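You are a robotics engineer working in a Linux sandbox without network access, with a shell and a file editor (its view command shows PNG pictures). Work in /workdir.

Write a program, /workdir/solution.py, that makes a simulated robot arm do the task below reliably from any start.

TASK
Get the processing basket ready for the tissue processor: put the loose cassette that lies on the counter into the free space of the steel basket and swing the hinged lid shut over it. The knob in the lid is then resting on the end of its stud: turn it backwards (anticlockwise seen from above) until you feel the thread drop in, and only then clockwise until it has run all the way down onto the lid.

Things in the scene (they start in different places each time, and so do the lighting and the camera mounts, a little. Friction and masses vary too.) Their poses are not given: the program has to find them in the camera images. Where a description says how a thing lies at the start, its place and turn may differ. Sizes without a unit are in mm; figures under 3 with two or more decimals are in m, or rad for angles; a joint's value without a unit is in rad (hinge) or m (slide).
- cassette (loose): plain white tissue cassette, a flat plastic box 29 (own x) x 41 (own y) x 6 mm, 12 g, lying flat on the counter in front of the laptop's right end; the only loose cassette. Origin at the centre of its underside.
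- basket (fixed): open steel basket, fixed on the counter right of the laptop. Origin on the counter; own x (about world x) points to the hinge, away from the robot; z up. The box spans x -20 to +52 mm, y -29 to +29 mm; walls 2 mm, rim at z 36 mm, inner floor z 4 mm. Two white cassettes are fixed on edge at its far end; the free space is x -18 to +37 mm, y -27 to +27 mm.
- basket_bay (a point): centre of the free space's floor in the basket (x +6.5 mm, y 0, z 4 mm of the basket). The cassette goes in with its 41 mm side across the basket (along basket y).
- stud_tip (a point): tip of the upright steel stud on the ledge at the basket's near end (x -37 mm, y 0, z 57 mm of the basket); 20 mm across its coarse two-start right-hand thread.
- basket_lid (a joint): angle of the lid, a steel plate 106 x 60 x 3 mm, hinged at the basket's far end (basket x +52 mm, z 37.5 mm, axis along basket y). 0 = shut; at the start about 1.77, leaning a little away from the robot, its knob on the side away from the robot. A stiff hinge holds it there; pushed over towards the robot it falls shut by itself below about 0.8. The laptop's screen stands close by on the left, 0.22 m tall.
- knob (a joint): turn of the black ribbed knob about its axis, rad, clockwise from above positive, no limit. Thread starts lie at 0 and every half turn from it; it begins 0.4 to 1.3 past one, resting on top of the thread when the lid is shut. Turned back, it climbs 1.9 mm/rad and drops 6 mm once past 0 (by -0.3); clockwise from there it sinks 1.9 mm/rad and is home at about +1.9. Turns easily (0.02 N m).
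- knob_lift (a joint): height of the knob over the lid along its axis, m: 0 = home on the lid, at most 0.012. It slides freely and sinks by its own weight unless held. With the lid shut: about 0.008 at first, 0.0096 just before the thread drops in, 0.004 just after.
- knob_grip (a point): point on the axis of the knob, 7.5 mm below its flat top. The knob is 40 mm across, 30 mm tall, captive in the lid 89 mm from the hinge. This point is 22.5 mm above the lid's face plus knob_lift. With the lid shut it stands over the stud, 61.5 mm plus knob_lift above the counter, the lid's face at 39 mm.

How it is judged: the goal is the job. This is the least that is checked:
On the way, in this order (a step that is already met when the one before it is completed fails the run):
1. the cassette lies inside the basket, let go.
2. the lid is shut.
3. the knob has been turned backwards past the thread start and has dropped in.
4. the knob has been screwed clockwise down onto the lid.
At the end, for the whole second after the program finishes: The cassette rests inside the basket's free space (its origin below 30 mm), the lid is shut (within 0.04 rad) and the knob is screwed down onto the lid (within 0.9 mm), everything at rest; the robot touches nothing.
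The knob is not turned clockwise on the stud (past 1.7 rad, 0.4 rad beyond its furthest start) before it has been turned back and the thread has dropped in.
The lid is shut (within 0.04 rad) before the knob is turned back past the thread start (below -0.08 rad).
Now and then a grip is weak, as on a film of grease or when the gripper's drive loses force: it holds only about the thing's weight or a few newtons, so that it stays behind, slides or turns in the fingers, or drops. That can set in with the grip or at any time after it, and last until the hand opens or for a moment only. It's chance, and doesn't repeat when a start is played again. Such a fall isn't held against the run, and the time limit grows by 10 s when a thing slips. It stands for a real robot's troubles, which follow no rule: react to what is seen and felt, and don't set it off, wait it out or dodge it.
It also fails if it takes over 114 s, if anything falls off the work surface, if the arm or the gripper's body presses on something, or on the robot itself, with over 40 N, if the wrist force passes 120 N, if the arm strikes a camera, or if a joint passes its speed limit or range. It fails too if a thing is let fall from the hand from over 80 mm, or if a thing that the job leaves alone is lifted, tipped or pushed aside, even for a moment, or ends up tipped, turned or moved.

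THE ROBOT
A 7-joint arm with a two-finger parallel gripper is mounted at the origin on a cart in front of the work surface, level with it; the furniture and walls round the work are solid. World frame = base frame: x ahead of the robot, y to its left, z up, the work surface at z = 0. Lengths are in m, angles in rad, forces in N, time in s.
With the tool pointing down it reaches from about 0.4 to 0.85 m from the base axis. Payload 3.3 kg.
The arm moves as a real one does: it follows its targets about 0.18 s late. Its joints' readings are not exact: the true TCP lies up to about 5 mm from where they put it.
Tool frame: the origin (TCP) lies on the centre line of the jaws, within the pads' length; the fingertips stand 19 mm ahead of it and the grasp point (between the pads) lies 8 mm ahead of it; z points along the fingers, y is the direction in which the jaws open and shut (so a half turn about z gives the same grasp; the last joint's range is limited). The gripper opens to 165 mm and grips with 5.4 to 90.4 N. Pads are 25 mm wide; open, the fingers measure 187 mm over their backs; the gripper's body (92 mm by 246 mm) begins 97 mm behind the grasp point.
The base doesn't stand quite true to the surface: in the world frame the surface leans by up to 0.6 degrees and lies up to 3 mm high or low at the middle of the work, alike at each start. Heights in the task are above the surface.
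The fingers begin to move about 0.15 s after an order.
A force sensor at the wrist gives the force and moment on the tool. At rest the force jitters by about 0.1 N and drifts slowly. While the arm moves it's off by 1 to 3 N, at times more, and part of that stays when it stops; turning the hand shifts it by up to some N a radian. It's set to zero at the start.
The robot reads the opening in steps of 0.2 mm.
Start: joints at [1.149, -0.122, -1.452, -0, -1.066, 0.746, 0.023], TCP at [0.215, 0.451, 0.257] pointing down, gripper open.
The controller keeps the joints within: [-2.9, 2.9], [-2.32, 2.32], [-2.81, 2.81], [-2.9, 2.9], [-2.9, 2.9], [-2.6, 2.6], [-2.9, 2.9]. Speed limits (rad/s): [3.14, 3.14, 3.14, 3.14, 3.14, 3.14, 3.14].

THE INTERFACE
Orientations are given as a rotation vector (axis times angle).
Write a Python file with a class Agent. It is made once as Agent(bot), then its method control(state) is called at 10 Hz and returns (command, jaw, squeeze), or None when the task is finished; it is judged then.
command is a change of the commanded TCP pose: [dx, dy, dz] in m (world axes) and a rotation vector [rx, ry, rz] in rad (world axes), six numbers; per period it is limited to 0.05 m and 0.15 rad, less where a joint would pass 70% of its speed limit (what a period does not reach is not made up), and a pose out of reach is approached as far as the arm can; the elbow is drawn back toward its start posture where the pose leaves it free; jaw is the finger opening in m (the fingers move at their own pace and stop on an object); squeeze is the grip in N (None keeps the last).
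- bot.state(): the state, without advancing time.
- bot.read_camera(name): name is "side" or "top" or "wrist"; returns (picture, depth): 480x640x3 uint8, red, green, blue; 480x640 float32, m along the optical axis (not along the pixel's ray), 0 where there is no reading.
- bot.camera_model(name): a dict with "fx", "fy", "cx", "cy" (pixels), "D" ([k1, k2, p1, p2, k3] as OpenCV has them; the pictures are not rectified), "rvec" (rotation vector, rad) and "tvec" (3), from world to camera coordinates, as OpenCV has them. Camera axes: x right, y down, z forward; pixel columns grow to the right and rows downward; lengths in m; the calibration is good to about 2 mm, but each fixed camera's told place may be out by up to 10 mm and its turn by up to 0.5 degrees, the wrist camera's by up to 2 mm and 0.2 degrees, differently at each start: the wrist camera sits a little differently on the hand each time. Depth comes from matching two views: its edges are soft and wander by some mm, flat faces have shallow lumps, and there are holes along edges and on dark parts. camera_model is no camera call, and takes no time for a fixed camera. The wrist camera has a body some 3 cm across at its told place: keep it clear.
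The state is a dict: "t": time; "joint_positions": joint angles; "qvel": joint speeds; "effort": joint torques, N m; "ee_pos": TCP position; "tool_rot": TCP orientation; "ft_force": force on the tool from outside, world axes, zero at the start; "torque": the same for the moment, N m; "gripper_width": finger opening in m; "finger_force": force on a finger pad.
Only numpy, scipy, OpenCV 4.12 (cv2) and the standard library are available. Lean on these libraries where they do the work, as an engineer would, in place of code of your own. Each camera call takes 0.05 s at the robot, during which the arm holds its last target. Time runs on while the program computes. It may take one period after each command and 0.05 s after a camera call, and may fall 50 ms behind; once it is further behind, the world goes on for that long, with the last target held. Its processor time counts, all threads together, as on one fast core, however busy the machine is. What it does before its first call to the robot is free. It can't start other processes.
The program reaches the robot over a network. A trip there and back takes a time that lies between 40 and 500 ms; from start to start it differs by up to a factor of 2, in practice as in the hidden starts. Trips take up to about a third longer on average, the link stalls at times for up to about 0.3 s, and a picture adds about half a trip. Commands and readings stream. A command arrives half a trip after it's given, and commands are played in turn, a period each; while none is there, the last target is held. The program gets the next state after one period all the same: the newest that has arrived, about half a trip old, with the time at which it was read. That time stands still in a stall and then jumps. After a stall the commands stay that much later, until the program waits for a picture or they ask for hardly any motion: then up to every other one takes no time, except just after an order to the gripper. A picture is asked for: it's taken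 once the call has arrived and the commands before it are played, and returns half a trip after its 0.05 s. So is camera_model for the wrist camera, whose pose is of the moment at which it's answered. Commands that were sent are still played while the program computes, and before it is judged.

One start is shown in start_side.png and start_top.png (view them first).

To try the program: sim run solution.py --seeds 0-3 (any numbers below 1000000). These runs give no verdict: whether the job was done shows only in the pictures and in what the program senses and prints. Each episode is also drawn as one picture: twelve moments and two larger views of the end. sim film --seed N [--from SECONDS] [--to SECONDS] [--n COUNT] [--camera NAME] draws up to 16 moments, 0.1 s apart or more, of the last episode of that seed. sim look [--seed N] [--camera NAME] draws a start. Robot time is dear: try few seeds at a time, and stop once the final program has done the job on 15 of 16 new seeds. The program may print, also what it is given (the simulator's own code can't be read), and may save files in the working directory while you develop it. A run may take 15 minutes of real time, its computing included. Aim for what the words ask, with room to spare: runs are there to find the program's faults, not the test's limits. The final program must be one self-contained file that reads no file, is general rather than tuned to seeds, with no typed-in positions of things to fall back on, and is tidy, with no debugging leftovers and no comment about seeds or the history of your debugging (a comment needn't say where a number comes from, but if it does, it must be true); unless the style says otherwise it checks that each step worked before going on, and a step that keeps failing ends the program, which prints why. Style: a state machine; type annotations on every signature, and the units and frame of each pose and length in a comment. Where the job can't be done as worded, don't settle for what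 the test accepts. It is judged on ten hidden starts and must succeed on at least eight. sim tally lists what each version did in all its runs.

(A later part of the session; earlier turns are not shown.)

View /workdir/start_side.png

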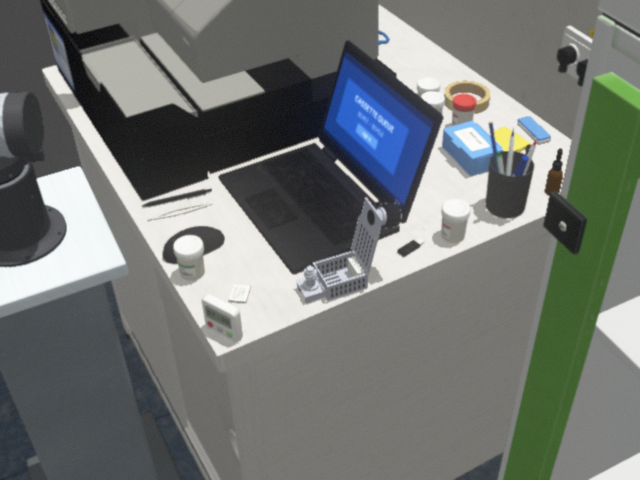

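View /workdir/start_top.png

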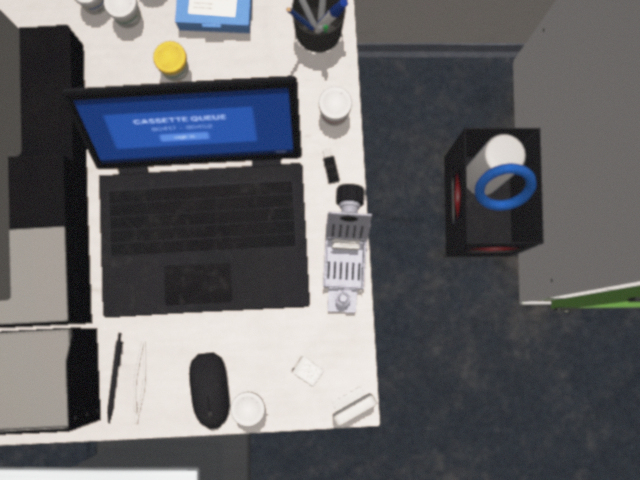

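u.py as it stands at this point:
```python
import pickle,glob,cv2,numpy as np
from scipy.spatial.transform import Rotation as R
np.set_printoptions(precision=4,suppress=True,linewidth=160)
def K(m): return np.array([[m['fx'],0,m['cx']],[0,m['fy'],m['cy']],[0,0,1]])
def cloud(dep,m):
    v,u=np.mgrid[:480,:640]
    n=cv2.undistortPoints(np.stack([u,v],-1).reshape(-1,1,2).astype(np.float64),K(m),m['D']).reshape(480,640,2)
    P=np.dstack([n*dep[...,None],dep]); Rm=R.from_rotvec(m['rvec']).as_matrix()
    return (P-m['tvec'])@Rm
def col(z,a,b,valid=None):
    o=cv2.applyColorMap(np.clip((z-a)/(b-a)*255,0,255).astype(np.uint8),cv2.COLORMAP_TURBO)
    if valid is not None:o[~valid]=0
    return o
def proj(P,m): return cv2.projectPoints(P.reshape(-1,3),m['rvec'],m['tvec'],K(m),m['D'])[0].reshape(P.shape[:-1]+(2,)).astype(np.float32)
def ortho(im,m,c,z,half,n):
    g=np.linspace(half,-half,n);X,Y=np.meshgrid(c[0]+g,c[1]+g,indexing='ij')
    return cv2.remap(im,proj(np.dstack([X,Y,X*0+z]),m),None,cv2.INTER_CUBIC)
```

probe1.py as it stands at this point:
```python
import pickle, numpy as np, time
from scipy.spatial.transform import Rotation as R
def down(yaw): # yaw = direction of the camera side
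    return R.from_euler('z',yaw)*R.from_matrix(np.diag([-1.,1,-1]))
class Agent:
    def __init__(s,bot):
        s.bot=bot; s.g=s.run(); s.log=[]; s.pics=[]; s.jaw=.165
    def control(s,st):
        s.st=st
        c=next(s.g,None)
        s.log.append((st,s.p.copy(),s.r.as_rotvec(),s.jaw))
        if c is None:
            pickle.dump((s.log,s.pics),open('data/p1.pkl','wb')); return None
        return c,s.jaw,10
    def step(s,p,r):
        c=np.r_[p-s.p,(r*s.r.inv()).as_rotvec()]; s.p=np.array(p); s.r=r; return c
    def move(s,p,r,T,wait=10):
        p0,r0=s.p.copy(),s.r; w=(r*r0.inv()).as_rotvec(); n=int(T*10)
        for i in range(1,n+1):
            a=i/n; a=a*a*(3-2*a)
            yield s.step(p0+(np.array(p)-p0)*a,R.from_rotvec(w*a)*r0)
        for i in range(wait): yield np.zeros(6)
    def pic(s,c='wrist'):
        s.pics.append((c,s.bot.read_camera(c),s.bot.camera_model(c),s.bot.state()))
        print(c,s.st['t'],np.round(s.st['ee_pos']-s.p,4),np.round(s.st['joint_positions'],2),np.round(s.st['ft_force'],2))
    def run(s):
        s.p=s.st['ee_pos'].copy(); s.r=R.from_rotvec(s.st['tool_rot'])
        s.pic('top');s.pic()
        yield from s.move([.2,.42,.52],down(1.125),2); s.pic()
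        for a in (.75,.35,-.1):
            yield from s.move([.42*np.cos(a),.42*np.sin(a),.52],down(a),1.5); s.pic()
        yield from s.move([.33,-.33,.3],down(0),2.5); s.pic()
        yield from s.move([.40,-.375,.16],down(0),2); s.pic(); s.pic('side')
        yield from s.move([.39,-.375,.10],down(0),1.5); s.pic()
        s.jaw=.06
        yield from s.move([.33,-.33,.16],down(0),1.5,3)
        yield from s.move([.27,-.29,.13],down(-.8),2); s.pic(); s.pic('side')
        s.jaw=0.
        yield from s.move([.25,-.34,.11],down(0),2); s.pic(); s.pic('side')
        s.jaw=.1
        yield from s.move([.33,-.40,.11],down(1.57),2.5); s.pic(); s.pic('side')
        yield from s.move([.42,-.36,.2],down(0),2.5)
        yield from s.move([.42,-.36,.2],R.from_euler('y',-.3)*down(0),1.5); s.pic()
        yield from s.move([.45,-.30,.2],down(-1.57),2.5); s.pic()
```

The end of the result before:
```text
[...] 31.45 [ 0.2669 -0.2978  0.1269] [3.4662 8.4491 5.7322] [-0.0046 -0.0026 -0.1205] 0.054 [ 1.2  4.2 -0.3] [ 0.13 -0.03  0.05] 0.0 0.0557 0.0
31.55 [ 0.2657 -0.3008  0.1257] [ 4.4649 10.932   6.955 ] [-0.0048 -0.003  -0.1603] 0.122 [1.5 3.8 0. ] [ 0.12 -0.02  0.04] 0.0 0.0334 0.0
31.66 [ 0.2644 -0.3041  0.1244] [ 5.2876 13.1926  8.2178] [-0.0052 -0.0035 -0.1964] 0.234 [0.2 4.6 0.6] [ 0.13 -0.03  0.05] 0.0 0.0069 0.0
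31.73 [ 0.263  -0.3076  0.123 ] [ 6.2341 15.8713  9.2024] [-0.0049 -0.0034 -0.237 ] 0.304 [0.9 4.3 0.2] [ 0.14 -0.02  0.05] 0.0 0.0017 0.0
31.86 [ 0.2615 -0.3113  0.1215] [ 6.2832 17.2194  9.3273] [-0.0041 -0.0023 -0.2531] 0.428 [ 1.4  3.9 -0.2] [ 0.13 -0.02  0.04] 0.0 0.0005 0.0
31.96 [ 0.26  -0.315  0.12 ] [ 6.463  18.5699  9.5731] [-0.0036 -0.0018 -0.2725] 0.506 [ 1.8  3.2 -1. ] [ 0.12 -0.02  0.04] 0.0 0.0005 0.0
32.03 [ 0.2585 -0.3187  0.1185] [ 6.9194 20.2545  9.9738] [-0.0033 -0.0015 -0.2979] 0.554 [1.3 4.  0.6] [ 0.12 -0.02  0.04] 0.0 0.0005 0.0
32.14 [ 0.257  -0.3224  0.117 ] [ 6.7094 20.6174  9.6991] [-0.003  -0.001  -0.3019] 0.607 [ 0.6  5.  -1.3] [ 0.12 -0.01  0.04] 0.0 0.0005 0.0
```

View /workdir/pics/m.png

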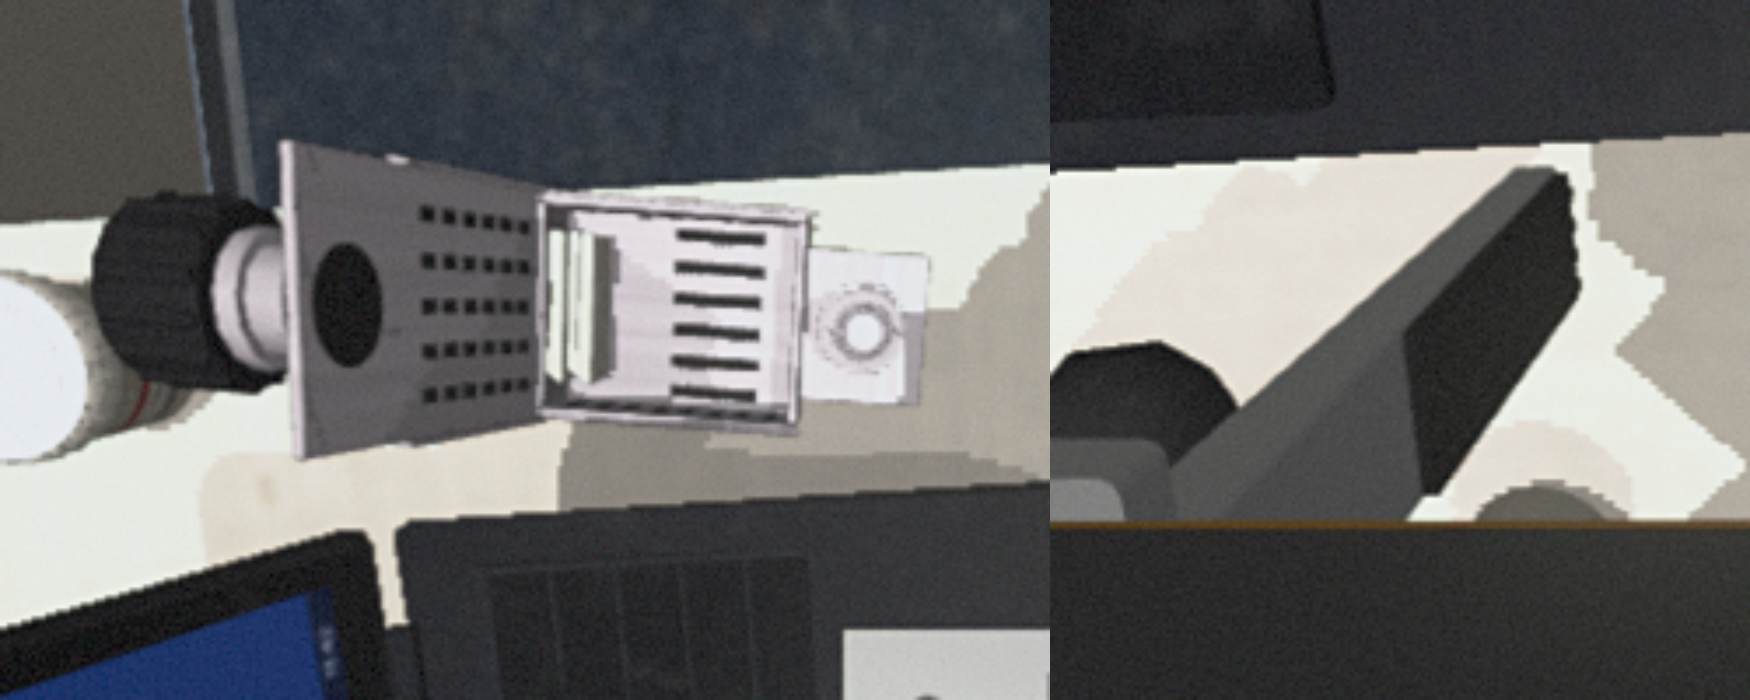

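```bash
cd /workdir; cat > part_vision.py <<'E'
"""Load the cassette into the processing basket, shut the lid and screw the knob down.

Units: lengths in m, angles in rad, forces in N, moments in N m, times in s.
Frames: "world" is the robot's base frame. "basket" has its origin on the counter, x towards
the hinge and z up. A "height" is measured up from the counter. The hand always points down;
its "yaw" is the world direction of its camera side, and the jaws move across that direction.
"""
from __future__ import annotations

from collections import Counter
from enum import Enum, auto
from typing import Any, Callable, Generator, NamedTuple, Optional

import cv2
import numpy as np
from scipy.optimize import least_squares
from scipy.spatial.transform import Rotation

Array = np.ndarray

PERIOD = 0.1                  # s, one control step
UP = np.array([0.0, 0.0, 1.0])
FINGER_REACH = 0.019          # m, tool frame: fingertips ahead of the TCP

CASSETTE_WIDTH = 0.029        # m, cassette x
CASSETTE_LENGTH = 0.041       # m, cassette y
CASSETTE_THICKNESS = 0.006    # m, cassette z

# m, basket frame
NEAR_WALL_X = -0.019          # middle of the wall's thickness
SIDE_WALL_Y = 0.028           # middle of the wall's thickness
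BAY_X = (-0.018, 0.037)
BAY_HALF_Y = 0.027
FLOOR_Z = 0.004
RIM_Z = 0.036
STUD_X = -0.037
STUD_Z = 0.057
STUD_RADIUS = 0.010
LEDGE_X = -0.054
LEDGE_HALF_Y = 0.021
LEDGE_Z = 0.021
HINGE_X = 0.052
HINGE_Z = 0.0375
LID_FACE_Z = 0.039
KNOB_HOME_Z = 0.069           # top of the knob when it is screwed down

LID_LENGTH = 0.106            # m, along the lid from the hinge
LID_WIDTH = 0.060             # m, basket y
LID_OPEN = 1.77               # rad from shut
KNOB_ARM = 0.089              # m, along the lid from the hinge to the knob's axis
KNOB_DIAMETER = 0.040         # m
THREAD_LEAD = 0.0019          # m of knob lift per rad


class Frame(NamedTuple):
    """An upright frame: origin in m and yaw in rad, both in the world frame."""

    origin: Array
    yaw: float

    def to_world(self, x: float, y: float, z: float) -> Array:
        """A point of this frame (m) in the world frame (m)."""
        return self.origin + Rotation.from_euler("z", self.yaw).apply([x, y, z])

    def to_local(self, points: Array) -> Array:
        """World points (m) in this frame (m)."""
        return (points - self.origin) @ Rotation.from_euler("z", self.yaw).as_matrix()


class View(NamedTuple):
    """One picture, pixel by pixel; NaN where there is no depth."""

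    points: Array             # m, world frame
    height: Array             # m above the counter
    pale: Array               # True where the colour could be the cassette's
    counter: Array            # the counter's plane, world frame, m: z = [x, y, 1] @ counter


def hand_rotation(yaw: float) -> Rotation:
    """World orientation of the tool pointing down at the given yaw (rad)."""
    return Rotation.from_euler("yz", [np.pi, yaw])


def wrap(angle: float, period: float = 2 * np.pi) -> float:
    """The equivalent angle (rad) nearest to zero."""
    return (angle + period / 2) % period - period / 2


# ---------------------------------------------------------------------------- perception

def make_view(picture: Array, depth: Array, model: dict[str, Any]) -> View:
    """Lift a depth picture (m, camera frame) into the world frame and fit the counter."""
    matrix = np.array([[model["fx"], 0, model["cx"]], [0, model["fy"], model["cy"]], [0, 0, 1]])
    pixels = np.indices(depth.shape, np.float32)[::-1].reshape(2, -1).T.copy()
    rays = cv2.undistortPoints(pixels[:, None], matrix, np.asarray(model["D"]))
    ranges = np.where(depth > 0, depth, np.nan)[..., None]
    in_camera = np.dstack([rays.reshape(*depth.shape, 2) * ranges, ranges])
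    points = (in_camera - model["tvec"]) @ Rotation.from_rotvec(model["rvec"]).as_matrix()

    grey = cv2.cvtColor(picture, cv2.COLOR_RGB2GRAY)
    pale = grey > 0.42 * np.percentile(grey[::4, ::4], 98)
    level = points[::4, ::4][(pale & (np.abs(points[..., 2]) < 0.03))[::4, ::4]]
    counter = np.zeros(3)
    if len(level) > 50:
        design = np.column_stack([level[:, :2], np.ones(len(level))])
        counter[2] = np.percentile(level[:, 2], 35)
        for band in (0.005, 0.003, 0.002, 0.0015):   # m about the plane
            near = np.abs(level[:, 2] - design @ counter) < band
            counter = np.linalg.lstsq(design[near], level[near, 2], rcond=None)[0]
    return View(points, points[..., 2] - points[..., :2] @ counter[:2] - counter[2], pale, counter)


def on_counter(view: View, xy: Array, yaw: float) -> Frame:
    """The frame that stands on the counter at xy (m, world) with this yaw (rad, world)."""
    return Frame(np.append(xy, np.append(xy, 1.0) @ view.counter), float(yaw))


def spot_basket(view: View) -> Optional[Frame]:
    """Rough pose of the open basket, by matching its relief against the whole view."""
    cell, span = 0.003, 1.0                          # m: grid step, reach searched from the base
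    seen = (np.abs(view.points[..., :2]) < span - cell).all(axis=-1) & (view.height > 0)
    relief = np.zeros((round(2 * span / cell),) * 2, np.float32)
    index = np.round((view.points[seen][:, :2] + span) / cell).astype(int)
    np.maximum.at(relief, tuple(index.T), view.height[seen].astype(np.float32))

    x, y = np.mgrid[-0.075:0.135:cell, -0.039:0.040:cell]   # m, basket frame
    lid_end = HINGE_X - LID_LENGTH * np.cos(LID_OPEN)
    within = np.abs(y) < LID_WIDTH / 2
    shape = np.select(
        [np.hypot(x - STUD_X, y) < STUD_RADIUS,
         (x > LEDGE_X) & (x < NEAR_WALL_X) & (np.abs(y) < LEDGE_HALF_Y),
         (x > BAY_X[0]) & (x < BAY_X[1]) & (np.abs(y) < BAY_HALF_Y - cell / 2),
         (x > NEAR_WALL_X) & (x < HINGE_X) & within,
         (x >= HINGE_X) & (x < lid_end) & within,
         (x >= lid_end) & (x < lid_end + 0.036) & (np.abs(y) < KNOB_DIAMETER / 2)],
        [STUD_Z, LEDGE_Z, FLOOR_Z, RIM_Z, HINGE_Z - (x - HINGE_X) * np.tan(LID_OPEN),
         HINGE_Z + KNOB_ARM + 0.005])
    template = cv2.GaussianBlur(shape.astype(np.float32), (0, 0), 1.0)
    misfit, _, (column, row), _ = cv2.minMaxLoc(cv2.matchTemplate(relief, template, cv2.TM_SQDIFF))
    if misfit > 0.3 * np.sum(template ** 2):
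        return None
    return on_counter(view, np.array([row, column]) * cell - span - [x[0, 0], y[0, 0]], 0.0)


def fit_basket(view: View, guess: Frame) -> Optional[Frame]:
    """Exact pose of the open basket, from its stud and three walls seen from close above."""
    nearby = np.linalg.norm(view.points[..., :2] - guess.origin[:2], axis=-1) < 0.085
    points, height = view.points[nearby], view.height[nearby]
    off_stud = np.linalg.norm((points - guess.to_world(STUD_X, 0, 0))[:, :2], axis=1)
    stud_points = points[(off_stud < 0.035) & (np.abs(height - STUD_Z) < 0.010)]
    if len(stud_points) < 100:
        return None
    stud = stud_points.mean(axis=0)
    walls = points[(height > RIM_Z - 0.008) & (height < RIM_Z + 0.003)]

    def wall_gaps(pose: Array, cloud: Array) -> Array:
        """Distance (m) of world points from the nearest wall at pose (x, y, yaw; world)."""
        x, y, _ = on_counter(view, pose[:2], pose[2]).to_local(cloud).T
        side, near = np.abs(y) - SIDE_WALL_Y, x - NEAR_WALL_X
        return np.where(np.abs(side) < np.abs(near), side, near)

    def gaps(pose: Array, cloud: Array) -> Array:
        """Wall gaps and the stud's offset (m); the stud weighs about as much as one wall."""
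        offset = on_counter(view, pose[:2], pose[2]).to_local(stud)[:2] - [STUD_X, 0]
        return np.append(wall_gaps(pose, cloud), offset * np.sqrt(len(cloud) / 3))

    pose = np.append((guess.origin + stud - guess.to_world(STUD_X, 0, 0))[:2], guess.yaw)
    for band in (0.015, 0.006, 0.003):               # m about the walls
        x = on_counter(view, pose[:2], pose[2]).to_local(walls)[:, 0]
        cloud = walls[(x > NEAR_WALL_X - 0.004) & (x < BAY_X[1] - 0.008)
                      & (np.abs(wall_gaps(pose, walls)) < band)]
        if len(cloud) < 100:
            return None
        pose = least_squares(gaps, pose, args=(cloud,), x_scale=[0.03, 0.03, 1.0]).x
    return on_counter(view, pose[:2], pose[2])


def find_cassette(view: View, basket: Frame) -> Optional[Frame]:
    """Middle of the cassette's upper face, with y along its length; None if it is not seen.

    It is the pale raised patch of the right size that is no part of the basket, whatever it
    lies on and even if it leans.
    """
    x, y, z = np.moveaxis(basket.to_local(view.points), -1, 0)
    margin = 0.003                                   # m round the basket's own surfaces
    box = ((x > NEAR_WALL_X - margin) & (x < HINGE_X + margin)
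           & (np.abs(y) < SIDE_WALL_Y + margin) & (z < RIM_Z + 0.001))
    ledge = ((x > LEDGE_X - margin) & (x < 0) & (np.abs(y) < LEDGE_HALF_Y + margin)
             & (z < LEDGE_Z + margin))
    stud = (np.hypot(x - STUD_X, y) < STUD_RADIUS + 2 * margin) & (z < STUD_Z + margin)
    raised = view.pale & (view.height > CASSETTE_THICKNESS / 2) & (view.height < 0.075)
    mask = cv2.medianBlur((raised & ~(box | ledge | stud)).astype(np.uint8), 3)
    mask = cv2.morphologyEx(mask, cv2.MORPH_OPEN,
                            cv2.getStructuringElement(cv2.MORPH_ELLIPSE, (7, 7)))
    count, labels, stats, _ = cv2.connectedComponentsWithStats(mask)

    best, least_misfit = None, 0.010                 # m, width and length errors together
    for label in range(1, count):
        if not 200 < stats[label, cv2.CC_STAT_AREA] < 5000:
            continue
        patch = view.points[(labels == label) & raised]
        middle = patch.mean(axis=0)
        face = np.linalg.svd(patch - middle, full_matrices=False)[2][:2]
        corners = cv2.boxPoints(cv2.minAreaRect(((patch - middle) @ face.T).astype(np.float32)))
        short, long = sorted(np.diff(corners[:3], axis=0) @ face, key=np.linalg.norm)
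        misfit = (abs(np.linalg.norm(short) - CASSETTE_WIDTH)
                  + abs(np.linalg.norm(long) - CASSETTE_LENGTH))
        if misfit < least_misfit:
            best, least_misfit = Frame(middle, float(np.arctan2(-long[0], long[1]))), misfit
    return best


def cassette_in_bay(view: View, basket: Frame) -> bool:
    """Whether something lies on the floor of the free space and stays below the rim."""
    x, y, z = np.moveaxis(basket.to_local(view.points), -1, 0)
    inset = 0.004                                    # m, keeps the walls' soft edges out
    heights = z[(x > BAY_X[0] + inset) & (x < BAY_X[1] - inset)
                & (np.abs(y) < BAY_HALF_Y - inset) & (z < 0.08)]
    return bool(len(heights) > 300 and np.mean(heights > FLOOR_Z + 0.004) > 0.06
                and np.mean(heights > RIM_Z + 0.001) < 0.01)


def lid_angle(view: View, basket: Frame) -> Optional[float]:
    """Angle of the lid from shut (rad), from the bearing of its plate about the hinge."""
    x, y, z = np.moveaxis(basket.to_local(view.points[::2, ::2]), -1, 0)
    along, above = HINGE_X - x, z - HINGE_Z
    radius = np.hypot(along, above)
    plate = (radius > 0.025) & (radius < 0.060) & (np.abs(y) < 0.022) & (above > -0.003)
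    if plate.sum() < 40:
        return None
    bearing = float(np.median(np.arctan2(above[plate], along[plate])))
    half_plate = (LID_FACE_Z - HINGE_Z) / float(np.median(radius[plate]))
    return bearing + half_plate * (1 if bearing > np.pi / 2 else -1)


def find_knob(view: View, basket: Frame) -> Optional[tuple[Array, float]]:
    """On the shut lid: the middle of the knob's top (m, world) and its lift off the lid (m)."""
    x, y, z = np.moveaxis(basket.to_local(view.points), -1, 0)
    radius = np.hypot(x - STUD_X, y)
    head = (radius < 0.028) & (z > KNOB_HOME_Z - 0.008) & (z < KNOB_HOME_Z + 0.020)
    plate = (x > -0.010) & (x < 0.030) & (np.abs(y) < 0.022) & (np.abs(z - LID_FACE_Z) < 0.006)
    if (head & (radius < 0.014)).sum() < 50 or plate.sum() < 50:
        return None
    top = float(np.median(z[head & (radius < 0.014)]))
    head &= z > top - 0.004
    centre, _ = cv2.minEnclosingCircle(np.column_stack([x[head], y[head]]).astype(np.float32))
    lift = top - float(np.median(z[plate])) - (KNOB_HOME_Z - LID_FACE_Z)
    return basket.to_world(*centre, top), lift
E
python3 -c "
from u import *
from part_vision import *
import time
log,pics=pickle.load(open('data/p1.pkl','rb'))
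t=time.process_time();v=make_view(*pics[0][1],pics[0][2]);print(time.process_time()-t);g=spot_basket(v);print(g,v.counter,time.process_time()-t)
W=[p for p in pics if p[0]=='wrist']
print(hand_rotation(0).as_matrix())
for w in W[5:]:
  v=make_view(*w[1],w[2]);t=time.process_time();b=fit_basket(v,g);print(v.counter,b,time.process_time()-t)
  if b: B=b
  print('    ',find_cassette(v,B),cassette_in_bay(v,B),lid_angle(v,B),time.process_time()-t)
v=make_view(*W[7][1],W[7][2]);b=fit_basket(v,g);L=b.to_local(v.points).reshape(-1,3)*1e3
for y0 in (0,16): print([(x,int(round(np.median(z)))) for x in range(-60,70,2) if len(z:=L[(abs(L[:,0]-x)<1)&(abs(L[:,1]-y0)<2)&(L[:,2]<150),2])])
print([(y,int(round(np.median(z)))) for y in range(-34,34,2) if len(z:=L[(abs(L[:,0]+37)<1)&(abs(L[:,1]-y)<1)&(L[:,2]<150),2])])
"
```

```text
0.05769117800000001
Frame(origin=array([ 0.494 , -0.373 , -0.0112]), yaw=0.0) [-0.0011 -0.0027 -0.0117] 0.08178499600000011
[[-1.  0.  0.]
 [ 0.  1.  0.]
 [-0.  0. -1.]]
[ 0.0018 -0.0094 -0.0049] Frame(origin=array([ 0.497 , -0.3765, -0.0004]), yaw=-0.08520047121998954) 0.01584696799999996
     Frame(origin=array([ 0.3162, -0.3421,  0.0049]), yaw=2.199972659334355) False 1.7837122873385913 0.03223656899999994
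[ 0.0008 -0.0091 -0.0044] Frame(origin=array([ 0.4971, -0.3767, -0.0006]), yaw=-0.07501667390415433) 0.020203042999999976
     Frame(origin=array([ 0.3163, -0.3409,  0.005 ]), yaw=2.205482802260347) False 1.7746023912136555 0.03979066400000009
[ 0.0012 -0.0097 -0.0046] Frame(origin=array([ 0.4976, -0.3769, -0.0003]), yaw=-0.07612146799527646) 0.01911710199999983
     Frame(origin=array([ 0.3174, -0.3412,  0.0051]), yaw=2.1883610114481464) False 1.7756551881791647 0.03602590299999986
[ 0.0024 -0.0102 -0.0049] None 0.009312741000000013
     Frame(origin=array([ 0.3171, -0.3421,  0.0053]), yaw=2.194991781268535) False None 0.02722305299999994
[ 0.0004 -0.0098 -0.0045] None 0.00901521999999999
     Frame(origin=array([ 0.3161, -0.341 ,  0.0049]), yaw=2.195771490327582) False None 0.026654449000000024
[-0.0001 -0.0123 -0.0054] Frame(origin=array([ 0.4949, -0.3754, -0.0008]), yaw=-0.08122621891587781) 0.01721087999999993
     Frame(origin=array([ 0.3144, -0.3413,  0.0047]), yaw=2.20118125053611) False None 0.03555060099999996
[ 0.0006 -0.0127 -0.0054] None 0.012079343999999992
     None False 1.8312951996030606 0.029691072000000096
[ 0.0044 -0.0106 -0.0062] Frame(origin=array([ 0.4983, -0.379 , -0.    ]), yaw=-0.07333381498470426) 0.018618800999999907
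     Frame(origin=array([ 0.3173, -0.3442,  0.0048]), yaw=-0.9543906142410306) False 1.7815736052860605 0.03821148199999991
[(-60, 0), (-58, 2), (-56, 11), (-54, 17), (-52, 18), (-50, 23), (-48, 41), (-46, 50), (-44, 51), (-42, 57), (-40, 57), (-38, 57), (-36, 57), (-34, 57), (-32, 56), (-30, 51), (-28, 46), (-26, 22), (-24, 19), (-22, 17), (-20, 21), (-18, 33), (-16, 6), (-14, 4), (-12, 4), (-10, 4), (-8, 4), (-6, 4), (-4, 5), (-2, 4), (0, 4), (2, 4), (4, 4), (6, 4), (8, 4), (10, 4), (12, 4), (14, 4), (16, 4), (18, 4), (20, 4), (22, 4), (24, 4), (26, 4), (28, 4), (30, 4), (32, 4), (34, 4), (36, 4), (38, 22), (40, 33), (42, 33), (44, 31), (46, 33), (48, 34), (50, 39), (52, 47), (54, 56), (56, 63)]
[(-60, -1), (-58, 0), (-56, 3), (-54, 16), (-52, 17), (-50, 17), (-48, 17), (-46, 18), (-44, 18), (-42, 17), (-40, 17), (-38, 18), (-36, 17), (-34, 17), (-32, 18), (-30, 18), (-28, 18), (-26, 17), (-24, 18), (-22, 18), (-20, 29), (-18, 25), (-16, 5), (-14, 4), (-12, 4), (-10, 4), (-8, 4), (-6, 4), (-4, 4), (-2, 4), (0, 4), (2, 5), (4, 4), (6, 4), (8, 4), (10, 4), (12, 4), (14, 4), (16, 4), (18, 4), (20, 4), (22, 4), (24, 4), (26, 4), (28, 4), (30, 4), (32, 4), (34, 4), (36, 4), (38, 22), (40, 33), (42, 33), (44, 31), (46, 33), (48, 33), (50, 38), (52, 48), (54, 57), (56, 61)]
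[(-34, 0), (-32, 1), (-30, 1), (-28, 0), (-26, 0), (-24, 4), (-22, 11), (-20, 18), (-18, 18), (-16, 18), (-14, 23), (-12, 36), (-10, 47), (-8, 48), (-6, 55), (-4, 57), (-2, 57), (0, 57), (2, 57), (4, 57), (6, 53), (8, 48), (10, 37), (12, 21), (14, 18), (16, 18), (18, 17), (20, 14), (22, 0), (24, -1), (26, 0), (28, -1), (30, -1), (32, -1)]
```

```bash
cd /workdir; sed -i 's/^LEDGE_Z = 0.021/LEDGE_Z = 0.018/; s/^LEDGE_X = -0.054/LEDGE_X = -0.056/' part_vision.py; cat > part_exp.py <<'E'

import pickle
class Agent:
    def __init__(s,bot):
        s.bot=bot; s.g=s.run(); s.log=[]; s.pics=[]; s.jaw=.165; s.sq=10; s.tag=''; s.mount=None
    def control(s,st):
        s.st=st
        c=next(s.g,None)
        s.log.append((st,s.p.copy(),s.yaw,s.jaw,s.tag))
        if c is None:
            pickle.dump((s.log,s.pics),open('data/p2.pkl','wb')); return None
        return c,s.jaw,s.sq
    def step(s,p,yaw):
        r=hand_rotation(yaw);c=np.r_[p-s.p,(r*s.r.inv()).as_rotvec()]; s.p=np.array(p); s.r=r; s.yaw=yaw; return c
    def wait(s,n):
        for i in range(n): yield s.step(s.p,s.yaw)
    def move(s,p,yaw,T,wait=8):
        p0,y0=s.p.copy(),s.yaw; n=int(T*10)
        for i in range(1,n+1):
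            a=i/n; a=a*a*(3-2*a)
            yield s.step(p0+(np.array(p)-p0)*a,y0+(yaw-y0)*a)
        yield from s.wait(wait)
    def pic(s,c='wrist'):
        a=s.bot.read_camera(c);m=s.bot.camera_model(c);s.pics.append((c,a,m,s.bot.state()))
        return make_view(*a,m)
    def sync(s): s.p=s.st['ee_pos'].copy(); s.r=Rotation.from_rotvec(s.st['tool_rot'])
    def run(s):
        s.sync(); s.yaw=1.125
        b=spot_basket(s.pic('top'))
        yield from s.move([.17,.40,.42],1.1,1.2,0)
        yield from s.move([.36,.15,.42],.4,1.2,0)
        yield from s.move([.38,-.2,.40],0,1.5,0)
        s.jaw=.058
        yield from s.move(b.to_world(-.085,-.013,.11),0,2,12); s.sync()
        v=s.pic();b=fit_basket(v,b);print(b)
        yield from s.move(b.to_world(-.235,.02,.15),0,1.2)
        v=s.pic();c=find_cassette(v,b);print(c)
        yaw=wrap(c.yaw+.3,np.pi)-.3
        yield from s.move(c.origin+UP*.10,yaw,1.2,0)
        yield from s.move(c.origin+UP*.017,yaw,1.2,10)
        s.tag='touch';f0=s.st['ft_force'].copy()
        for i in range(30):
            if s.st['ft_force'][2]-f0[2]>3: break
            yield s.step(s.p-UP*.0003,yaw)
        print('contact',s.st['ee_pos'][2]-(c.origin[2]+.013))
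        yield from s.move(np.r_[s.p[:2],s.st['ee_pos'][2]+.0012],yaw,.1,3)
        s.jaw=0;s.sq=20;yield from s.wait(12);s.tag='carry'
        yield from s.move(s.p+UP*.075,yaw,.8,0)
        yield from s.move(b.to_world(.008,0,.095),b.yaw,1.5,2)
        yield from s.move(b.to_world(.008,0,.058),b.yaw,.8)
        s.jaw=.052;yield from s.wait(8);s.tag=''
        yield from s.move(s.p+UP*.05,b.yaw,.6,0);s.jaw=.078
        yield from s.move(b.to_world(-.075,-.013,.11),b.yaw,.8)
        v=s.pic();a=lid_angle(v,b);print(cassette_in_bay(v,b),a,fit_basket(v,b))
        def arc(a): return b.to_world(HINGE_X-.089*np.cos(a),0,HINGE_Z+.089*np.sin(a)+.011)
        yield from s.move(s.p+UP*.07,b.yaw,.7,0)
        yield from s.move(arc(a)+UP*.04,b.yaw,1.2,0)
        yield from s.move(arc(a),b.yaw,.7,8);s.tag='lid'
        s.jaw=0;s.sq=6;yield from s.wait(15)
        for u in np.linspace(0,1,35): yield s.step(arc(a*(1-u*u*(3-2*u))),b.yaw)
        yield from s.wait(10)
        s.jaw=.07;yield from s.wait(8);s.tag=''
        yield from s.move(s.p+UP*.065,b.yaw,.7,0)
        look=b.to_world(-.115,-.013,.115)
        yield from s.move(look,b.yaw,.8)
        v=s.pic();k,l=find_knob(v,b);print(lid_angle(v,b),b.to_local(k),l)
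        s.jaw=.056
        yield from s.move(k+UP*.035,b.yaw-.5,.8,0)
        yield from s.move(k+UP*.004,b.yaw-.5,.7,8);s.tag='knob'
        s.jaw=0;s.sq=8;yield from s.wait(15)
        p=s.p.copy()
        s.tag='ky';yield from s.move(p+.001*np.array([-np.sin(s.yaw),np.cos(s.yaw),0]),s.yaw,.1,10)
        s.tag='ky-';yield from s.move(p-.001*np.array([-np.sin(s.yaw),np.cos(s.yaw),0]),s.yaw,.1,10)
        s.tag='kz';yield from s.move(s.p-UP*.001,s.yaw,.1,12)
        s.tag='back'
        for i in range(34): yield s.step(s.p,s.yaw+.05)
        yield from s.wait(8);s.tag='down'
        for i in range(16): yield s.step(s.p-UP*.0003,s.yaw)
        yield from s.wait(8);s.tag='fwd'
        for i in range(45): yield s.step(s.p-UP*.08*.0019,s.yaw-.08)
        yield from s.wait(8);s.jaw=.056;yield from s.wait(8);s.tag=''
        yield from s.move(s.p+UP*.045,s.yaw,.6,0)
        yield from s.move(look,b.yaw,2.5)
        v=s.pic();k,l=find_knob(v,b);print(lid_angle(v,b),b.to_local(k),l)
E
cat part_vision.py part_exp.py > probe2.py; sim run probe2.py --seeds 4
cat > show.py <<'E'
from u import *
import sys
log,pics=pickle.load(open(sys.argv[1],'rb'))
a,b=(float(sys.argv[2]),float(sys.argv[3])) if len(sys.argv)>2 else (0,999)
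for st,p,yaw,j,tag in log:
  if not tag or not a<=st['t']<=b: continue
  M=R.from_rotvec(st['tool_rot']).as_matrix();y=np.arctan2(-M[1,0],-M[0,0])
  print('%.2f %-6s cmd %.1f %.1f %.1f %.2f | %.1f %.1f %.1f %.2f | F %.1f %.1f %.1f T %.2f %.2f %.3f | w %.1f ff %.1f'%(st['t'],tag[:8],*p*1e3,yaw,*st['ee_pos']*1e3,y,*st['ft_force'],*st['torque'],st['gripper_width']*1e3,st['finger_force']))
E
python3 show.py data/p2.pkl | grep -E "touch|lid"
```

```bash
cd /workdir; python3 show.py data/p2.pkl | grep -vE "touch|lid|carry"
```

```text
seed 4: ran (64.33 s, 0.33 s of it while the program computed)
  peaks (forces smoothed over 0.04 s; joint_speed as a share of its limit): {'wrist_N': 17.95, 'joint_speed': 0.47}
  printed:
    Frame(origin=array([ 4.98082608e-01, -3.77235477e-01, -2.93918503e-04]), yaw=-0.06928998379291869)
    Frame(origin=array([ 0.31579327, -0.34016659,  0.00484129]), yaw=2.1991591904411716)
    contact 0.0013171622983854485
    True 1.7581880521856372 Frame(origin=array([ 4.97492923e-01, -3.77048709e-01, -4.09464874e-04]), yaw=-0.065953739001018)
    -0.00023223443158223306 [-0.03825966  0.00069253  0.07692782] 0.007933030910327647
    0.0002959547229501591 [-0.03766629  0.00020883  0.06912134] 5.312891024118749e-05
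seed 4 drawn, picture: /workdir/pics/film_3_4.png
1 run
14.22 touch  cmd 315.8 -340.2 21.5 -0.94 | 315.9 -340.2 21.8 -0.94 | F 1.8 4.0 0.1 T 0.13 -0.05 0.052 | w 58.1 ff 0.0
14.32 touch  cmd 315.8 -340.2 21.2 -0.94 | 315.9 -340.2 21.8 -0.94 | F 1.9 4.1 -0.0 T 0.12 -0.05 0.051 | w 58.1 ff 0.0
14.41 touch  cmd 315.8 -340.2 20.9 -0.94 | 316.0 -340.2 21.8 -0.94 | F 2.0 4.0 0.1 T 0.12 -0.04 0.054 | w 58.1 ff 0.0
14.50 touch  cmd 315.8 -340.2 20.6 -0.94 | 316.0 -340.2 21.8 -0.94 | F 1.8 3.9 0.2 T 0.12 -0.05 0.051 | w 58.1 ff 0.0
14.62 touch  cmd 315.8 -340.2 20.3 -0.94 | 316.0 -340.2 21.7 -0.94 | F 1.9 4.0 0.2 T 0.12 -0.04 0.059 | w 58.1 ff 0.0
14.72 touch  cmd 315.8 -340.2 20.0 -0.94 | 315.9 -340.2 21.5 -0.94 | F 1.9 4.2 -0.1 T 0.13 -0.04 0.047 | w 58.1 ff 0.0
14.82 touch  cmd 315.8 -340.2 19.7 -0.94 | 315.9 -340.2 21.2 -0.94 | F 1.9 3.8 -0.1 T 0.13 -0.04 0.051 | w 58.1 ff 0.0
14.90 touch  cmd 315.8 -340.2 19.4 -0.94 | 315.8 -340.2 21.0 -0.94 | F 2.0 4.1 -0.2 T 0.12 -0.04 0.052 | w 58.1 ff 0.0
15.01 touch  cmd 315.8 -340.2 19.1 -0.94 | 315.7 -340.1 20.7 -0.94 | F 1.9 3.9 0.1 T 0.11 -0.05 0.059 | w 58.1 ff 0.0
15.07 touch  cmd 315.8 -340.2 18.8 -0.94 | 315.6 -340.0 20.5 -0.94 | F 1.8 3.9 -0.1 T 0.12 -0.05 0.041 | w 58.1 ff 0.0
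15.21 touch  cmd 315.8 -340.2 18.5 -0.94 | 315.5 -339.9 20.1 -0.94 | F 2.1 3.9 -0.0 T 0.12 -0.04 0.047 | w 58.1 ff 0.0
15.27 touch  cmd 315.8 -340.2 18.2 -0.94 | 315.5 -339.9 19.9 -0.94 | F 1.8 3.8 0.2 T 0.13 -0.04 0.049 | w 58.1 ff 0.0
15.42 touch  cmd 315.8 -340.2 17.9 -0.94 | 315.7 -340.1 19.4 -0.94 | F 1.9 3.8 0.3 T 0.12 -0.04 0.056 | w 58.1 ff 0.0
15.50 touch  cmd 315.8 -340.2 17.6 -0.94 | 315.7 -340.1 19.2 -0.94 | F 1.8 4.2 1.4 T 0.11 -0.00 0.041 | w 58.1 ff 0.8
15.60 touch  cmd 315.8 -340.2 17.3 -0.94 | 315.7 -340.1 19.2 -0.94 | F 1.8 4.2 2.6 T 0.10 0.01 0.047 | w 58.1 ff 1.2
15.72 touch  cmd 315.8 -340.2 20.4 -0.94 | 315.7 -340.1 19.2 -0.94 | F 2.0 4.1 4.5 T 0.08 0.03 0.043 | w 58.1 ff 2.2
15.78 touch  cmd 315.8 -340.2 20.4 -0.94 | 315.7 -340.1 19.2 -0.94 | F 2.0 4.2 5.7 T 0.04 0.06 0.047 | w 58.1 ff 2.8
15.92 touch  cmd 315.8 -340.2 20.4 -0.94 | 315.7 -340.1 19.1 -0.94 | F 1.6 4.7 8.1 T 0.10 0.23 0.027 | w 58.1 ff 4.1
15.98 touch  cmd 315.8 -340.2 20.4 -0.94 | 315.7 -340.0 19.1 -0.94 | F 1.4 4.9 9.3 T 0.13 0.29 0.012 | w 58.1 ff 4.6
16.11 touch  cmd 315.8 -340.2 20.4 -0.94 | 315.7 -340.1 19.1 -0.94 | F 1.3 5.1 9.6 T 0.15 0.33 0.014 | w 58.1 ff 4.8
16.19 touch  cmd 315.8 -340.2 20.4 -0.94 | 315.6 -340.0 19.1 -0.94 | F 1.4 4.8 9.4 T 0.11 0.28 0.026 | w 58.1 ff 4.6
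16.32 touch  cmd 315.8 -340.2 20.4 -0.94 | 315.7 -340.0 19.1 -0.94 | F 2.0 4.2 8.8 T -0.03 0.15 0.040 | w 58.1 ff 4.4
16.41 touch  cmd 315.8 -340.2 20.4 -0.94 | 315.7 -340.0 19.1 -0.94 | F 2.0 4.2 8.7 T -0.04 0.13 0.051 | w 58.1 ff 4.3
16.50 touch  cmd 315.8 -340.2 20.4 -0.94 | 315.7 -340.0 19.1 -0.94 | F 2.0 4.3 8.7 T -0.05 0.13 0.046 | w 58.1 ff 4.3
16.57 touch  cmd 315.8 -340.2 20.4 -0.94 | 314.1 -341.1 19.1 -0.94 | F -1.9 -1.4 2.1 T -0.49 0.76 0.057 | w 53.7 ff 1.4
16.72 touch  cmd 315.8 -340.2 20.4 -0.94 | 314.3 -340.9 19.0 -0.94 | F 0.6 2.8 4.6 T -0.25 0.36 0.029 | w 39.6 ff 21.5
16.80 touch  cmd 315.8 -340.2 20.4 -0.94 | 314.3 -340.9 19.0 -0.94 | F 0.5 2.8 4.8 T -0.26 0.36 0.043 | w 39.6 ff 21.5
16.90 touch  cmd 315.8 -340.2 20.4 -0.94 | 314.3 -340.9 19.1 -0.94 | F -0.1 2.2 2.9 T -0.36 0.46 0.043 | w 39.6 ff 20.3
16.98 touch  cmd 315.8 -340.2 20.4 -0.94 | 314.7 -340.5 19.1 -0.94 | F 0.4 2.5 2.2 T -0.24 0.35 0.037 | w 39.6 ff 20.1
17.12 touch  cmd 315.8 -340.2 20.4 -0.94 | 316.1 -339.3 19.2 -0.94 | F 0.9 3.5 1.3 T -0.07 0.16 0.047 | w 39.6 ff 20.1
17.21 touch  cmd 315.8 -340.2 20.4 -0.94 | 316.1 -339.2 19.3 -0.94 | F 1.5 3.9 0.1 T 0.09 0.01 0.048 | w 39.6 ff 20.0
28.55 lid    cmd 566.5 -382.0 135.6 -0.07 | 566.6 -382.1 135.8 -0.07 | F -0.1 2.7 0.0 T 0.07 0.02 0.028 | w 77.9 ff 0.0
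28.67 lid    cmd 566.5 -382.0 135.6 -0.07 | 566.6 -382.0 135.8 -0.07 | F -0.1 2.6 0.1 T 0.08 0.02 0.023 | w 77.9 ff 0.0
28.77 lid    cmd 566.5 -382.0 135.6 -0.07 | 566.6 -382.0 135.8 -0.07 | F -0.0 2.7 0.1 T 0.07 0.01 0.022 | w 77.9 ff 0.0
28.86 lid    cmd 566.5 -382.0 135.6 -0.07 | 566.6 -382.0 135.7 -0.07 | F -0.0 2.8 0.0 T 0.07 0.02 0.029 | w 77.9 ff 0.0
28.96 lid    cmd 566.5 -382.0 135.6 -0.07 | 566.6 -382.0 135.6 -0.07 | F -0.2 2.8 0.1 T 0.08 0.02 0.030 | w 77.9 ff 0.0
29.05 lid    cmd 566.5 -382.0 135.6 -0.07 | 566.6 -382.1 135.6 -0.07 | F -0.1 2.7 0.1 T 0.07 0.02 0.030 | w 65.4 ff 0.0
29.14 lid    cmd 566.5 -382.0 135.6 -0.07 | 566.9 -382.9 135.6 -0.07 | F 0.7 0.7 -0.3 T -0.55 0.07 0.027 | w 59.9 ff 6.0
29.27 lid    cmd 566.5 -382.0 135.6 -0.07 | 566.9 -382.9 135.6 -0.07 | F 0.5 1.2 0.4 T -0.31 -0.12 0.031 | w 59.9 ff 6.0
29.35 lid    cmd 566.5 -382.0 135.6 -0.07 | 566.9 -382.9 135.6 -0.07 | F 0.4 1.2 0.3 T -0.35 -0.09 0.025 | w 59.9 ff 6.0
29.47 lid    cmd 566.5 -382.0 135.6 -0.07 | 566.9 -382.9 135.6 -0.07 | F 0.4 0.9 0.4 T -0.44 -0.04 0.005 | w 59.9 ff 6.0
29.57 lid    cmd 566.5 -382.0 135.6 -0.07 | 566.9 -382.9 135.6 -0.07 | F -0.0 0.6 0.3 T -0.52 0.02 -0.017 | w 59.9 ff 6.0
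29.65 lid    cmd 566.5 -382.0 135.6 -0.07 | 566.9 -382.9 135.6 -0.07 | F 0.1 0.4 0.3 T -0.60 0.01 -0.048 | w 59.9 ff 6.0
29.76 lid    cmd 566.5 -382.0 135.6 -0.07 | 566.9 -382.9 135.6 -0.07 | F 0.5 -0.2 0.4 T -0.67 -0.10 -0.069 | w 59.9 ff 6.0
29.84 lid    cmd 566.5 -382.0 135.6 -0.07 | 566.9 -382.9 135.6 -0.07 | F 0.9 -0.4 0.4 T -0.73 -0.17 -0.078 | w 59.9 ff 6.0
29.95 lid    cmd 566.5 -382.0 135.6 -0.07 | 566.9 -382.9 135.6 -0.07 | F 1.1 -0.5 0.6 T -0.77 -0.23 -0.091 | w 59.9 ff 6.0
30.06 lid    cmd 566.5 -382.0 135.6 -0.07 | 566.8 -382.8 135.6 -0.07 | F 1.4 -0.6 1.2 T -0.79 -0.29 -0.093 | w 59.9 ff 6.0
30.14 lid    cmd 566.1 -382.0 135.7 -0.07 | 566.7 -382.8 135.7 -0.07 | F 1.3 -0.6 1.8 T -0.80 -0.33 -0.075 | w 59.9 ff 6.0
30.27 lid    cmd 565.0 -381.9 135.9 -0.07 | 566.5 -382.8 135.6 -0.07 | F 1.7 -0.9 2.3 T -0.90 -0.35 -0.064 | w 59.9 ff 6.0
30.35 lid    cmd 563.1 -381.7 136.2 -0.07 | 566.5 -382.8 135.6 -0.07 | F 1.6 -1.4 2.2 T -1.02 -0.34 -0.065 | w 59.9 ff 6.0
30.47 lid    cmd 560.6 -381.6 136.6 -0.07 | 566.6 -382.8 135.7 -0.07 | F 1.7 -2.0 2.3 T -1.17 -0.33 -0.057 | w 59.9 ff 6.0
30.56 lid    cmd 557.5 -381.4 136.9 -0.07 | 566.5 -382.8 135.7 -0.07 | F 1.6 -2.3 2.4 T -1.23 -0.34 -0.064 | w 59.9 ff 6.0
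30.66 lid    cmd 553.7 -381.1 137.1 -0.07 | 566.5 -382.8 135.7 -0.07 | F 1.7 -2.5 2.8 T -1.32 -0.36 -0.048 | w 59.9 ff 6.0
30.75 lid    cmd 549.5 -380.8 137.2 -0.07 | 566.1 -382.8 135.7 -0.07 | F 2.1 -2.3 3.7 T -1.26 -0.46 -0.022 | w 59.9 ff 6.0
30.87 lid    cmd 544.7 -380.5 137.1 -0.07 | 564.9 -382.7 136.0 -0.07 | F 2.2 -1.8 3.4 T -1.16 -0.55 0.025 | w 59.9 ff 6.0
30.96 lid    cmd 539.6 -380.1 136.6 -0.07 | 563.1 -382.6 136.2 -0.06 | F 2.8 -1.7 3.0 T -1.13 -0.55 0.059 | w 59.9 ff 6.0
31.06 lid    cmd 534.1 -379.7 135.8 -0.07 | 560.6 -382.3 136.6 -0.06 | F 2.7 -1.4 3.1 T -1.10 -0.63 0.214 | w 59.9 ff 6.0
31.16 lid    cmd 528.4 -379.3 134.5 -0.07 | 557.1 -382.1 136.9 -0.06 | F 3.1 -1.4 4.3 T -1.10 -0.61 0.273 | w 59.9 ff 6.0
31.23 lid    cmd 522.4 -378.9 132.8 -0.07 | 554.5 -381.9 137.1 -0.06 | F 2.3 -2.0 4.1 T -1.09 -0.59 0.281 | w 59.9 ff 6.0
31.36 lid    cmd 516.4 -378.5 130.6 -0.07 | 548.4 -381.4 137.3 -0.06 | F 1.8 -2.0 4.7 T -1.13 -0.50 0.288 | w 59.9 ff 6.0
31.46 lid    cmd 510.4 -378.1 127.9 -0.07 | 542.8 -381.0 137.0 -0.06 | F 0.8 -1.6 5.1 T -1.22 -0.37 0.269 | w 59.9 ff 6.0
31.56 lid    cmd 504.5 -377.7 124.7 -0.07 | 536.9 -380.5 136.3 -0.06 | F 0.4 -2.3 5.5 T -1.38 -0.24 0.238 | w 59.9 ff 6.0
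31.67 lid    cmd 498.8 -377.3 120.9 -0.07 | 530.1 -380.0 135.1 -0.07 | F -0.8 -1.9 6.2 T -1.57 -0.10 0.194 | w 60.1 ff 6.0
31.73 lid    cmd 493.3 -376.9 116.8 -0.07 | 525.8 -379.6 134.0 -0.07 | F -1.0 -2.8 5.5 T -1.55 0.00 0.187 | w 60.1 ff 6.0
31.87 lid    cmd 488.2 -376.5 112.2 -0.07 | 517.1 -379.0 131.1 -0.07 | F -1.0 -3.1 4.8 T -1.56 0.20 0.146 | w 60.1 ff 6.0
31.97 lid    cmd 483.5 -376.2 107.2 -0.07 | 510.9 -378.5 128.3 -0.07 | F -1.1 -3.4 3.9 T -1.56 0.26 0.132 | w 60.1 ff 6.0
32.04 lid    cmd 479.2 -375.9 102.0 -0.07 | 506.2 -378.2 125.9 -0.07 | F -1.0 -2.8 4.4 T -1.58 0.31 0.114 | w 60.1 ff 6.0
32.15 lid    cmd 475.4 -375.7 96.6 -0.07 | 499.7 -377.7 121.9 -0.07 | F -1.7 -2.2 2.3 T -1.61 0.35 0.083 | w 60.1 ff 6.0
32.26 lid    cmd 472.1 -375.4 91.1 -0.07 | 493.6 -377.3 117.4 -0.07 | F -1.8 -3.5 3.0 T -1.64 0.35 0.061 | w 60.1 ff 6.0
32.35 lid    cmd 469.4 -375.2 85.6 -0.07 | 488.7 -376.9 113.1 -0.07 | F -0.6 -3.7 2.9 T -1.66 0.33 0.041 | w 60.1 ff 6.0
32.46 lid    cmd 467.1 -375.1 80.1 -0.07 | 483.5 -376.6 107.8 -0.07 | F -1.5 -3.5 0.5 T -1.67 0.27 0.041 | w 60.1 ff 6.0
32.52 lid    cmd 465.3 -375.0 74.9 -0.07 | 480.6 -376.4 104.3 -0.07 | F -2.4 -4.2 0.4 T -1.70 0.20 0.037 | w 60.1 ff 6.0
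32.65 lid    cmd 463.8 -374.9 69.9 -0.07 | 475.6 -376.0 97.5 -0.07 | F -0.9 -4.7 0.4 T -1.81 0.05 0.038 | w 60.1 ff 6.0
32.76 lid    cmd 462.8 -374.8 65.3 -0.07 | 471.9 -375.8 91.6 -0.07 | F -0.2 -3.4 1.0 T -1.78 0.05 0.029 | w 59.9 ff 6.0
32.86 lid    cmd 462.1 -374.7 61.1 -0.07 | 469.1 -375.7 86.1 -0.07 | F -1.1 -4.2 -0.1 T -1.76 0.04 0.033 | w 59.9 ff 6.0
32.96 lid    cmd 461.6 -374.7 57.3 -0.07 | 466.7 -375.6 80.7 -0.07 | F -1.8 -4.9 0.5 T -1.72 0.04 0.034 | w 59.9 ff 6.0
33.04 lid    cmd 461.4 -374.7 54.2 -0.07 | 465.1 -375.5 76.3 -0.07 | F -0.5 -4.6 -0.2 T -1.69 0.04 0.022 | w 59.9 ff 6.0
33.17 lid    cmd 461.2 -374.7 51.6 -0.07 | 463.3 -375.4 70.1 -0.07 | F 0.1 -3.2 -0.6 T -1.61 -0.02 0.018 | w 59.9 ff 6.0
33.27 lid    cmd 461.2 -374.7 49.8 -0.07 | 462.3 -375.4 66.0 -0.07 | F 0.1 -4.7 -0.3 T -1.52 -0.06 0.018 | w 59.9 ff 6.0
33.34 lid    cmd 461.2 -374.7 48.6 -0.07 | 461.8 -375.3 63.3 -0.07 | F 0.1 -3.6 -0.1 T -1.47 -0.06 0.023 | w 59.9 ff 6.0
33.46 lid    cmd 461.2 -374.7 48.2 -0.07 | 461.2 -375.3 59.6 -0.07 | F -0.3 -3.6 -0.4 T -1.45 -0.03 0.028 | w 59.9 ff 6.0
33.56 lid    cmd 461.2 -374.7 48.2 -0.07 | 460.8 -375.3 56.4 -0.07 | F -0.7 -3.1 -0.5 T -1.50 0.01 0.031 | w 59.9 ff 6.0
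33.67 lid    cmd 461.2 -374.7 48.2 -0.07 | 460.6 -375.3 53.7 -0.07 | F -0.3 -3.7 1.1 T -1.48 0.05 0.033 | w 59.9 ff 6.0
33.77 lid    cmd 461.2 -374.7 48.2 -0.07 | 460.5 -375.3 51.8 -0.07 | F -0.1 -3.5 1.0 T -1.49 0.06 0.031 | w 59.9 ff 6.0
33.84 lid    cmd 461.2 -374.7 48.2 -0.07 | 460.4 -375.3 50.7 -0.07 | F -0.0 -3.4 0.5 T -1.49 0.05 0.036 | w 59.9 ff 6.0
33.84 lid    cmd 461.2 -374.7 48.2 -0.07 | 460.4 -375.3 50.7 -0.07 | F -0.0 -3.4 0.5 T -1.49 0.05 0.036 | w 59.9 ff 6.0
33.84 lid    cmd 461.2 -374.7 48.2 -0.07 | 460.4 -375.3 50.7 -0.07 | F -0.0 -3.4 0.5 T -1.49 0.05 0.036 | w 59.9 ff 6.0
34.16 lid    cmd 461.2 -374.7 48.2 -0.07 | 460.4 -375.3 49.5 -0.07 | F -0.5 -3.7 0.5 T -1.50 0.07 0.035 | w 59.9 ff 6.0
34.26 lid    cmd 461.2 -374.7 48.2 -0.07 | 460.4 -375.3 49.5 -0.07 | F -0.5 -3.7 0.7 T -1.50 0.07 0.037 | w 59.9 ff 6.0
34.36 lid    cmd 461.2 -374.7 48.2 -0.07 | 460.4 -375.3 49.5 -0.07 | F -0.5 -3.6 0.7 T -1.50 0.07 0.031 | w 59.9 ff 6.0
34.47 lid    cmd 461.2 -374.7 48.2 -0.07 | 460.4 -375.3 49.5 -0.07 | F -0.5 -3.7 0.6 T -1.49 0.07 0.025 | w 59.9 ff 6.0
34.57 lid    cmd 461.2 -374.7 48.2 -0.07 | 460.4 -375.3 49.5 -0.07 | F -0.6 -3.7 0.7 T -1.50 0.07 0.029 | w 59.9 ff 6.0
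34.67 lid    cmd 461.2 -374.7 48.2 -0.07 | 460.4 -375.3 49.5 -0.07 | F -0.5 -3.7 0.8 T -1.50 0.07 0.025 | w 59.9 ff 6.0
34.75 lid    cmd 461.2 -374.7 48.2 -0.07 | 460.4 -375.3 49.5 -0.07 | F -0.5 -3.7 0.7 T -1.50 0.07 0.034 | w 59.9 ff 6.0
34.87 lid    cmd 461.2 -374.7 48.2 -0.07 | 460.4 -375.3 49.5 -0.07 | F -0.5 -3.7 0.7 T -1.50 0.08 0.032 | w 59.9 ff 6.0
34.96 lid    cmd 461.2 -374.7 48.2 -0.07 | 460.3 -374.9 49.4 -0.07 | F 2.1 -1.7 1.4 T -0.43 -0.25 0.028 | w 61.0 ff 0.4
35.07 lid    cmd 461.2 -374.7 48.2 -0.07 | 460.2 -371.1 48.2 -0.07 | F -0.3 3.0 -0.2 T 0.07 0.03 0.077 | w 69.0 ff 0.0
35.17 lid    cmd 461.2 -374.7 48.2 -0.07 | 460.5 -370.8 47.9 -0.07 | F -0.1 2.9 0.2 T 0.08 0.01 0.024 | w 69.9 ff 0.0
35.24 lid    cmd 461.2 -374.7 48.2 -0.07 | 460.4 -371.0 47.7 -0.07 | F -0.0 2.8 -0.2 T 0.08 0.02 0.028 | w 69.9 ff 0.0
```

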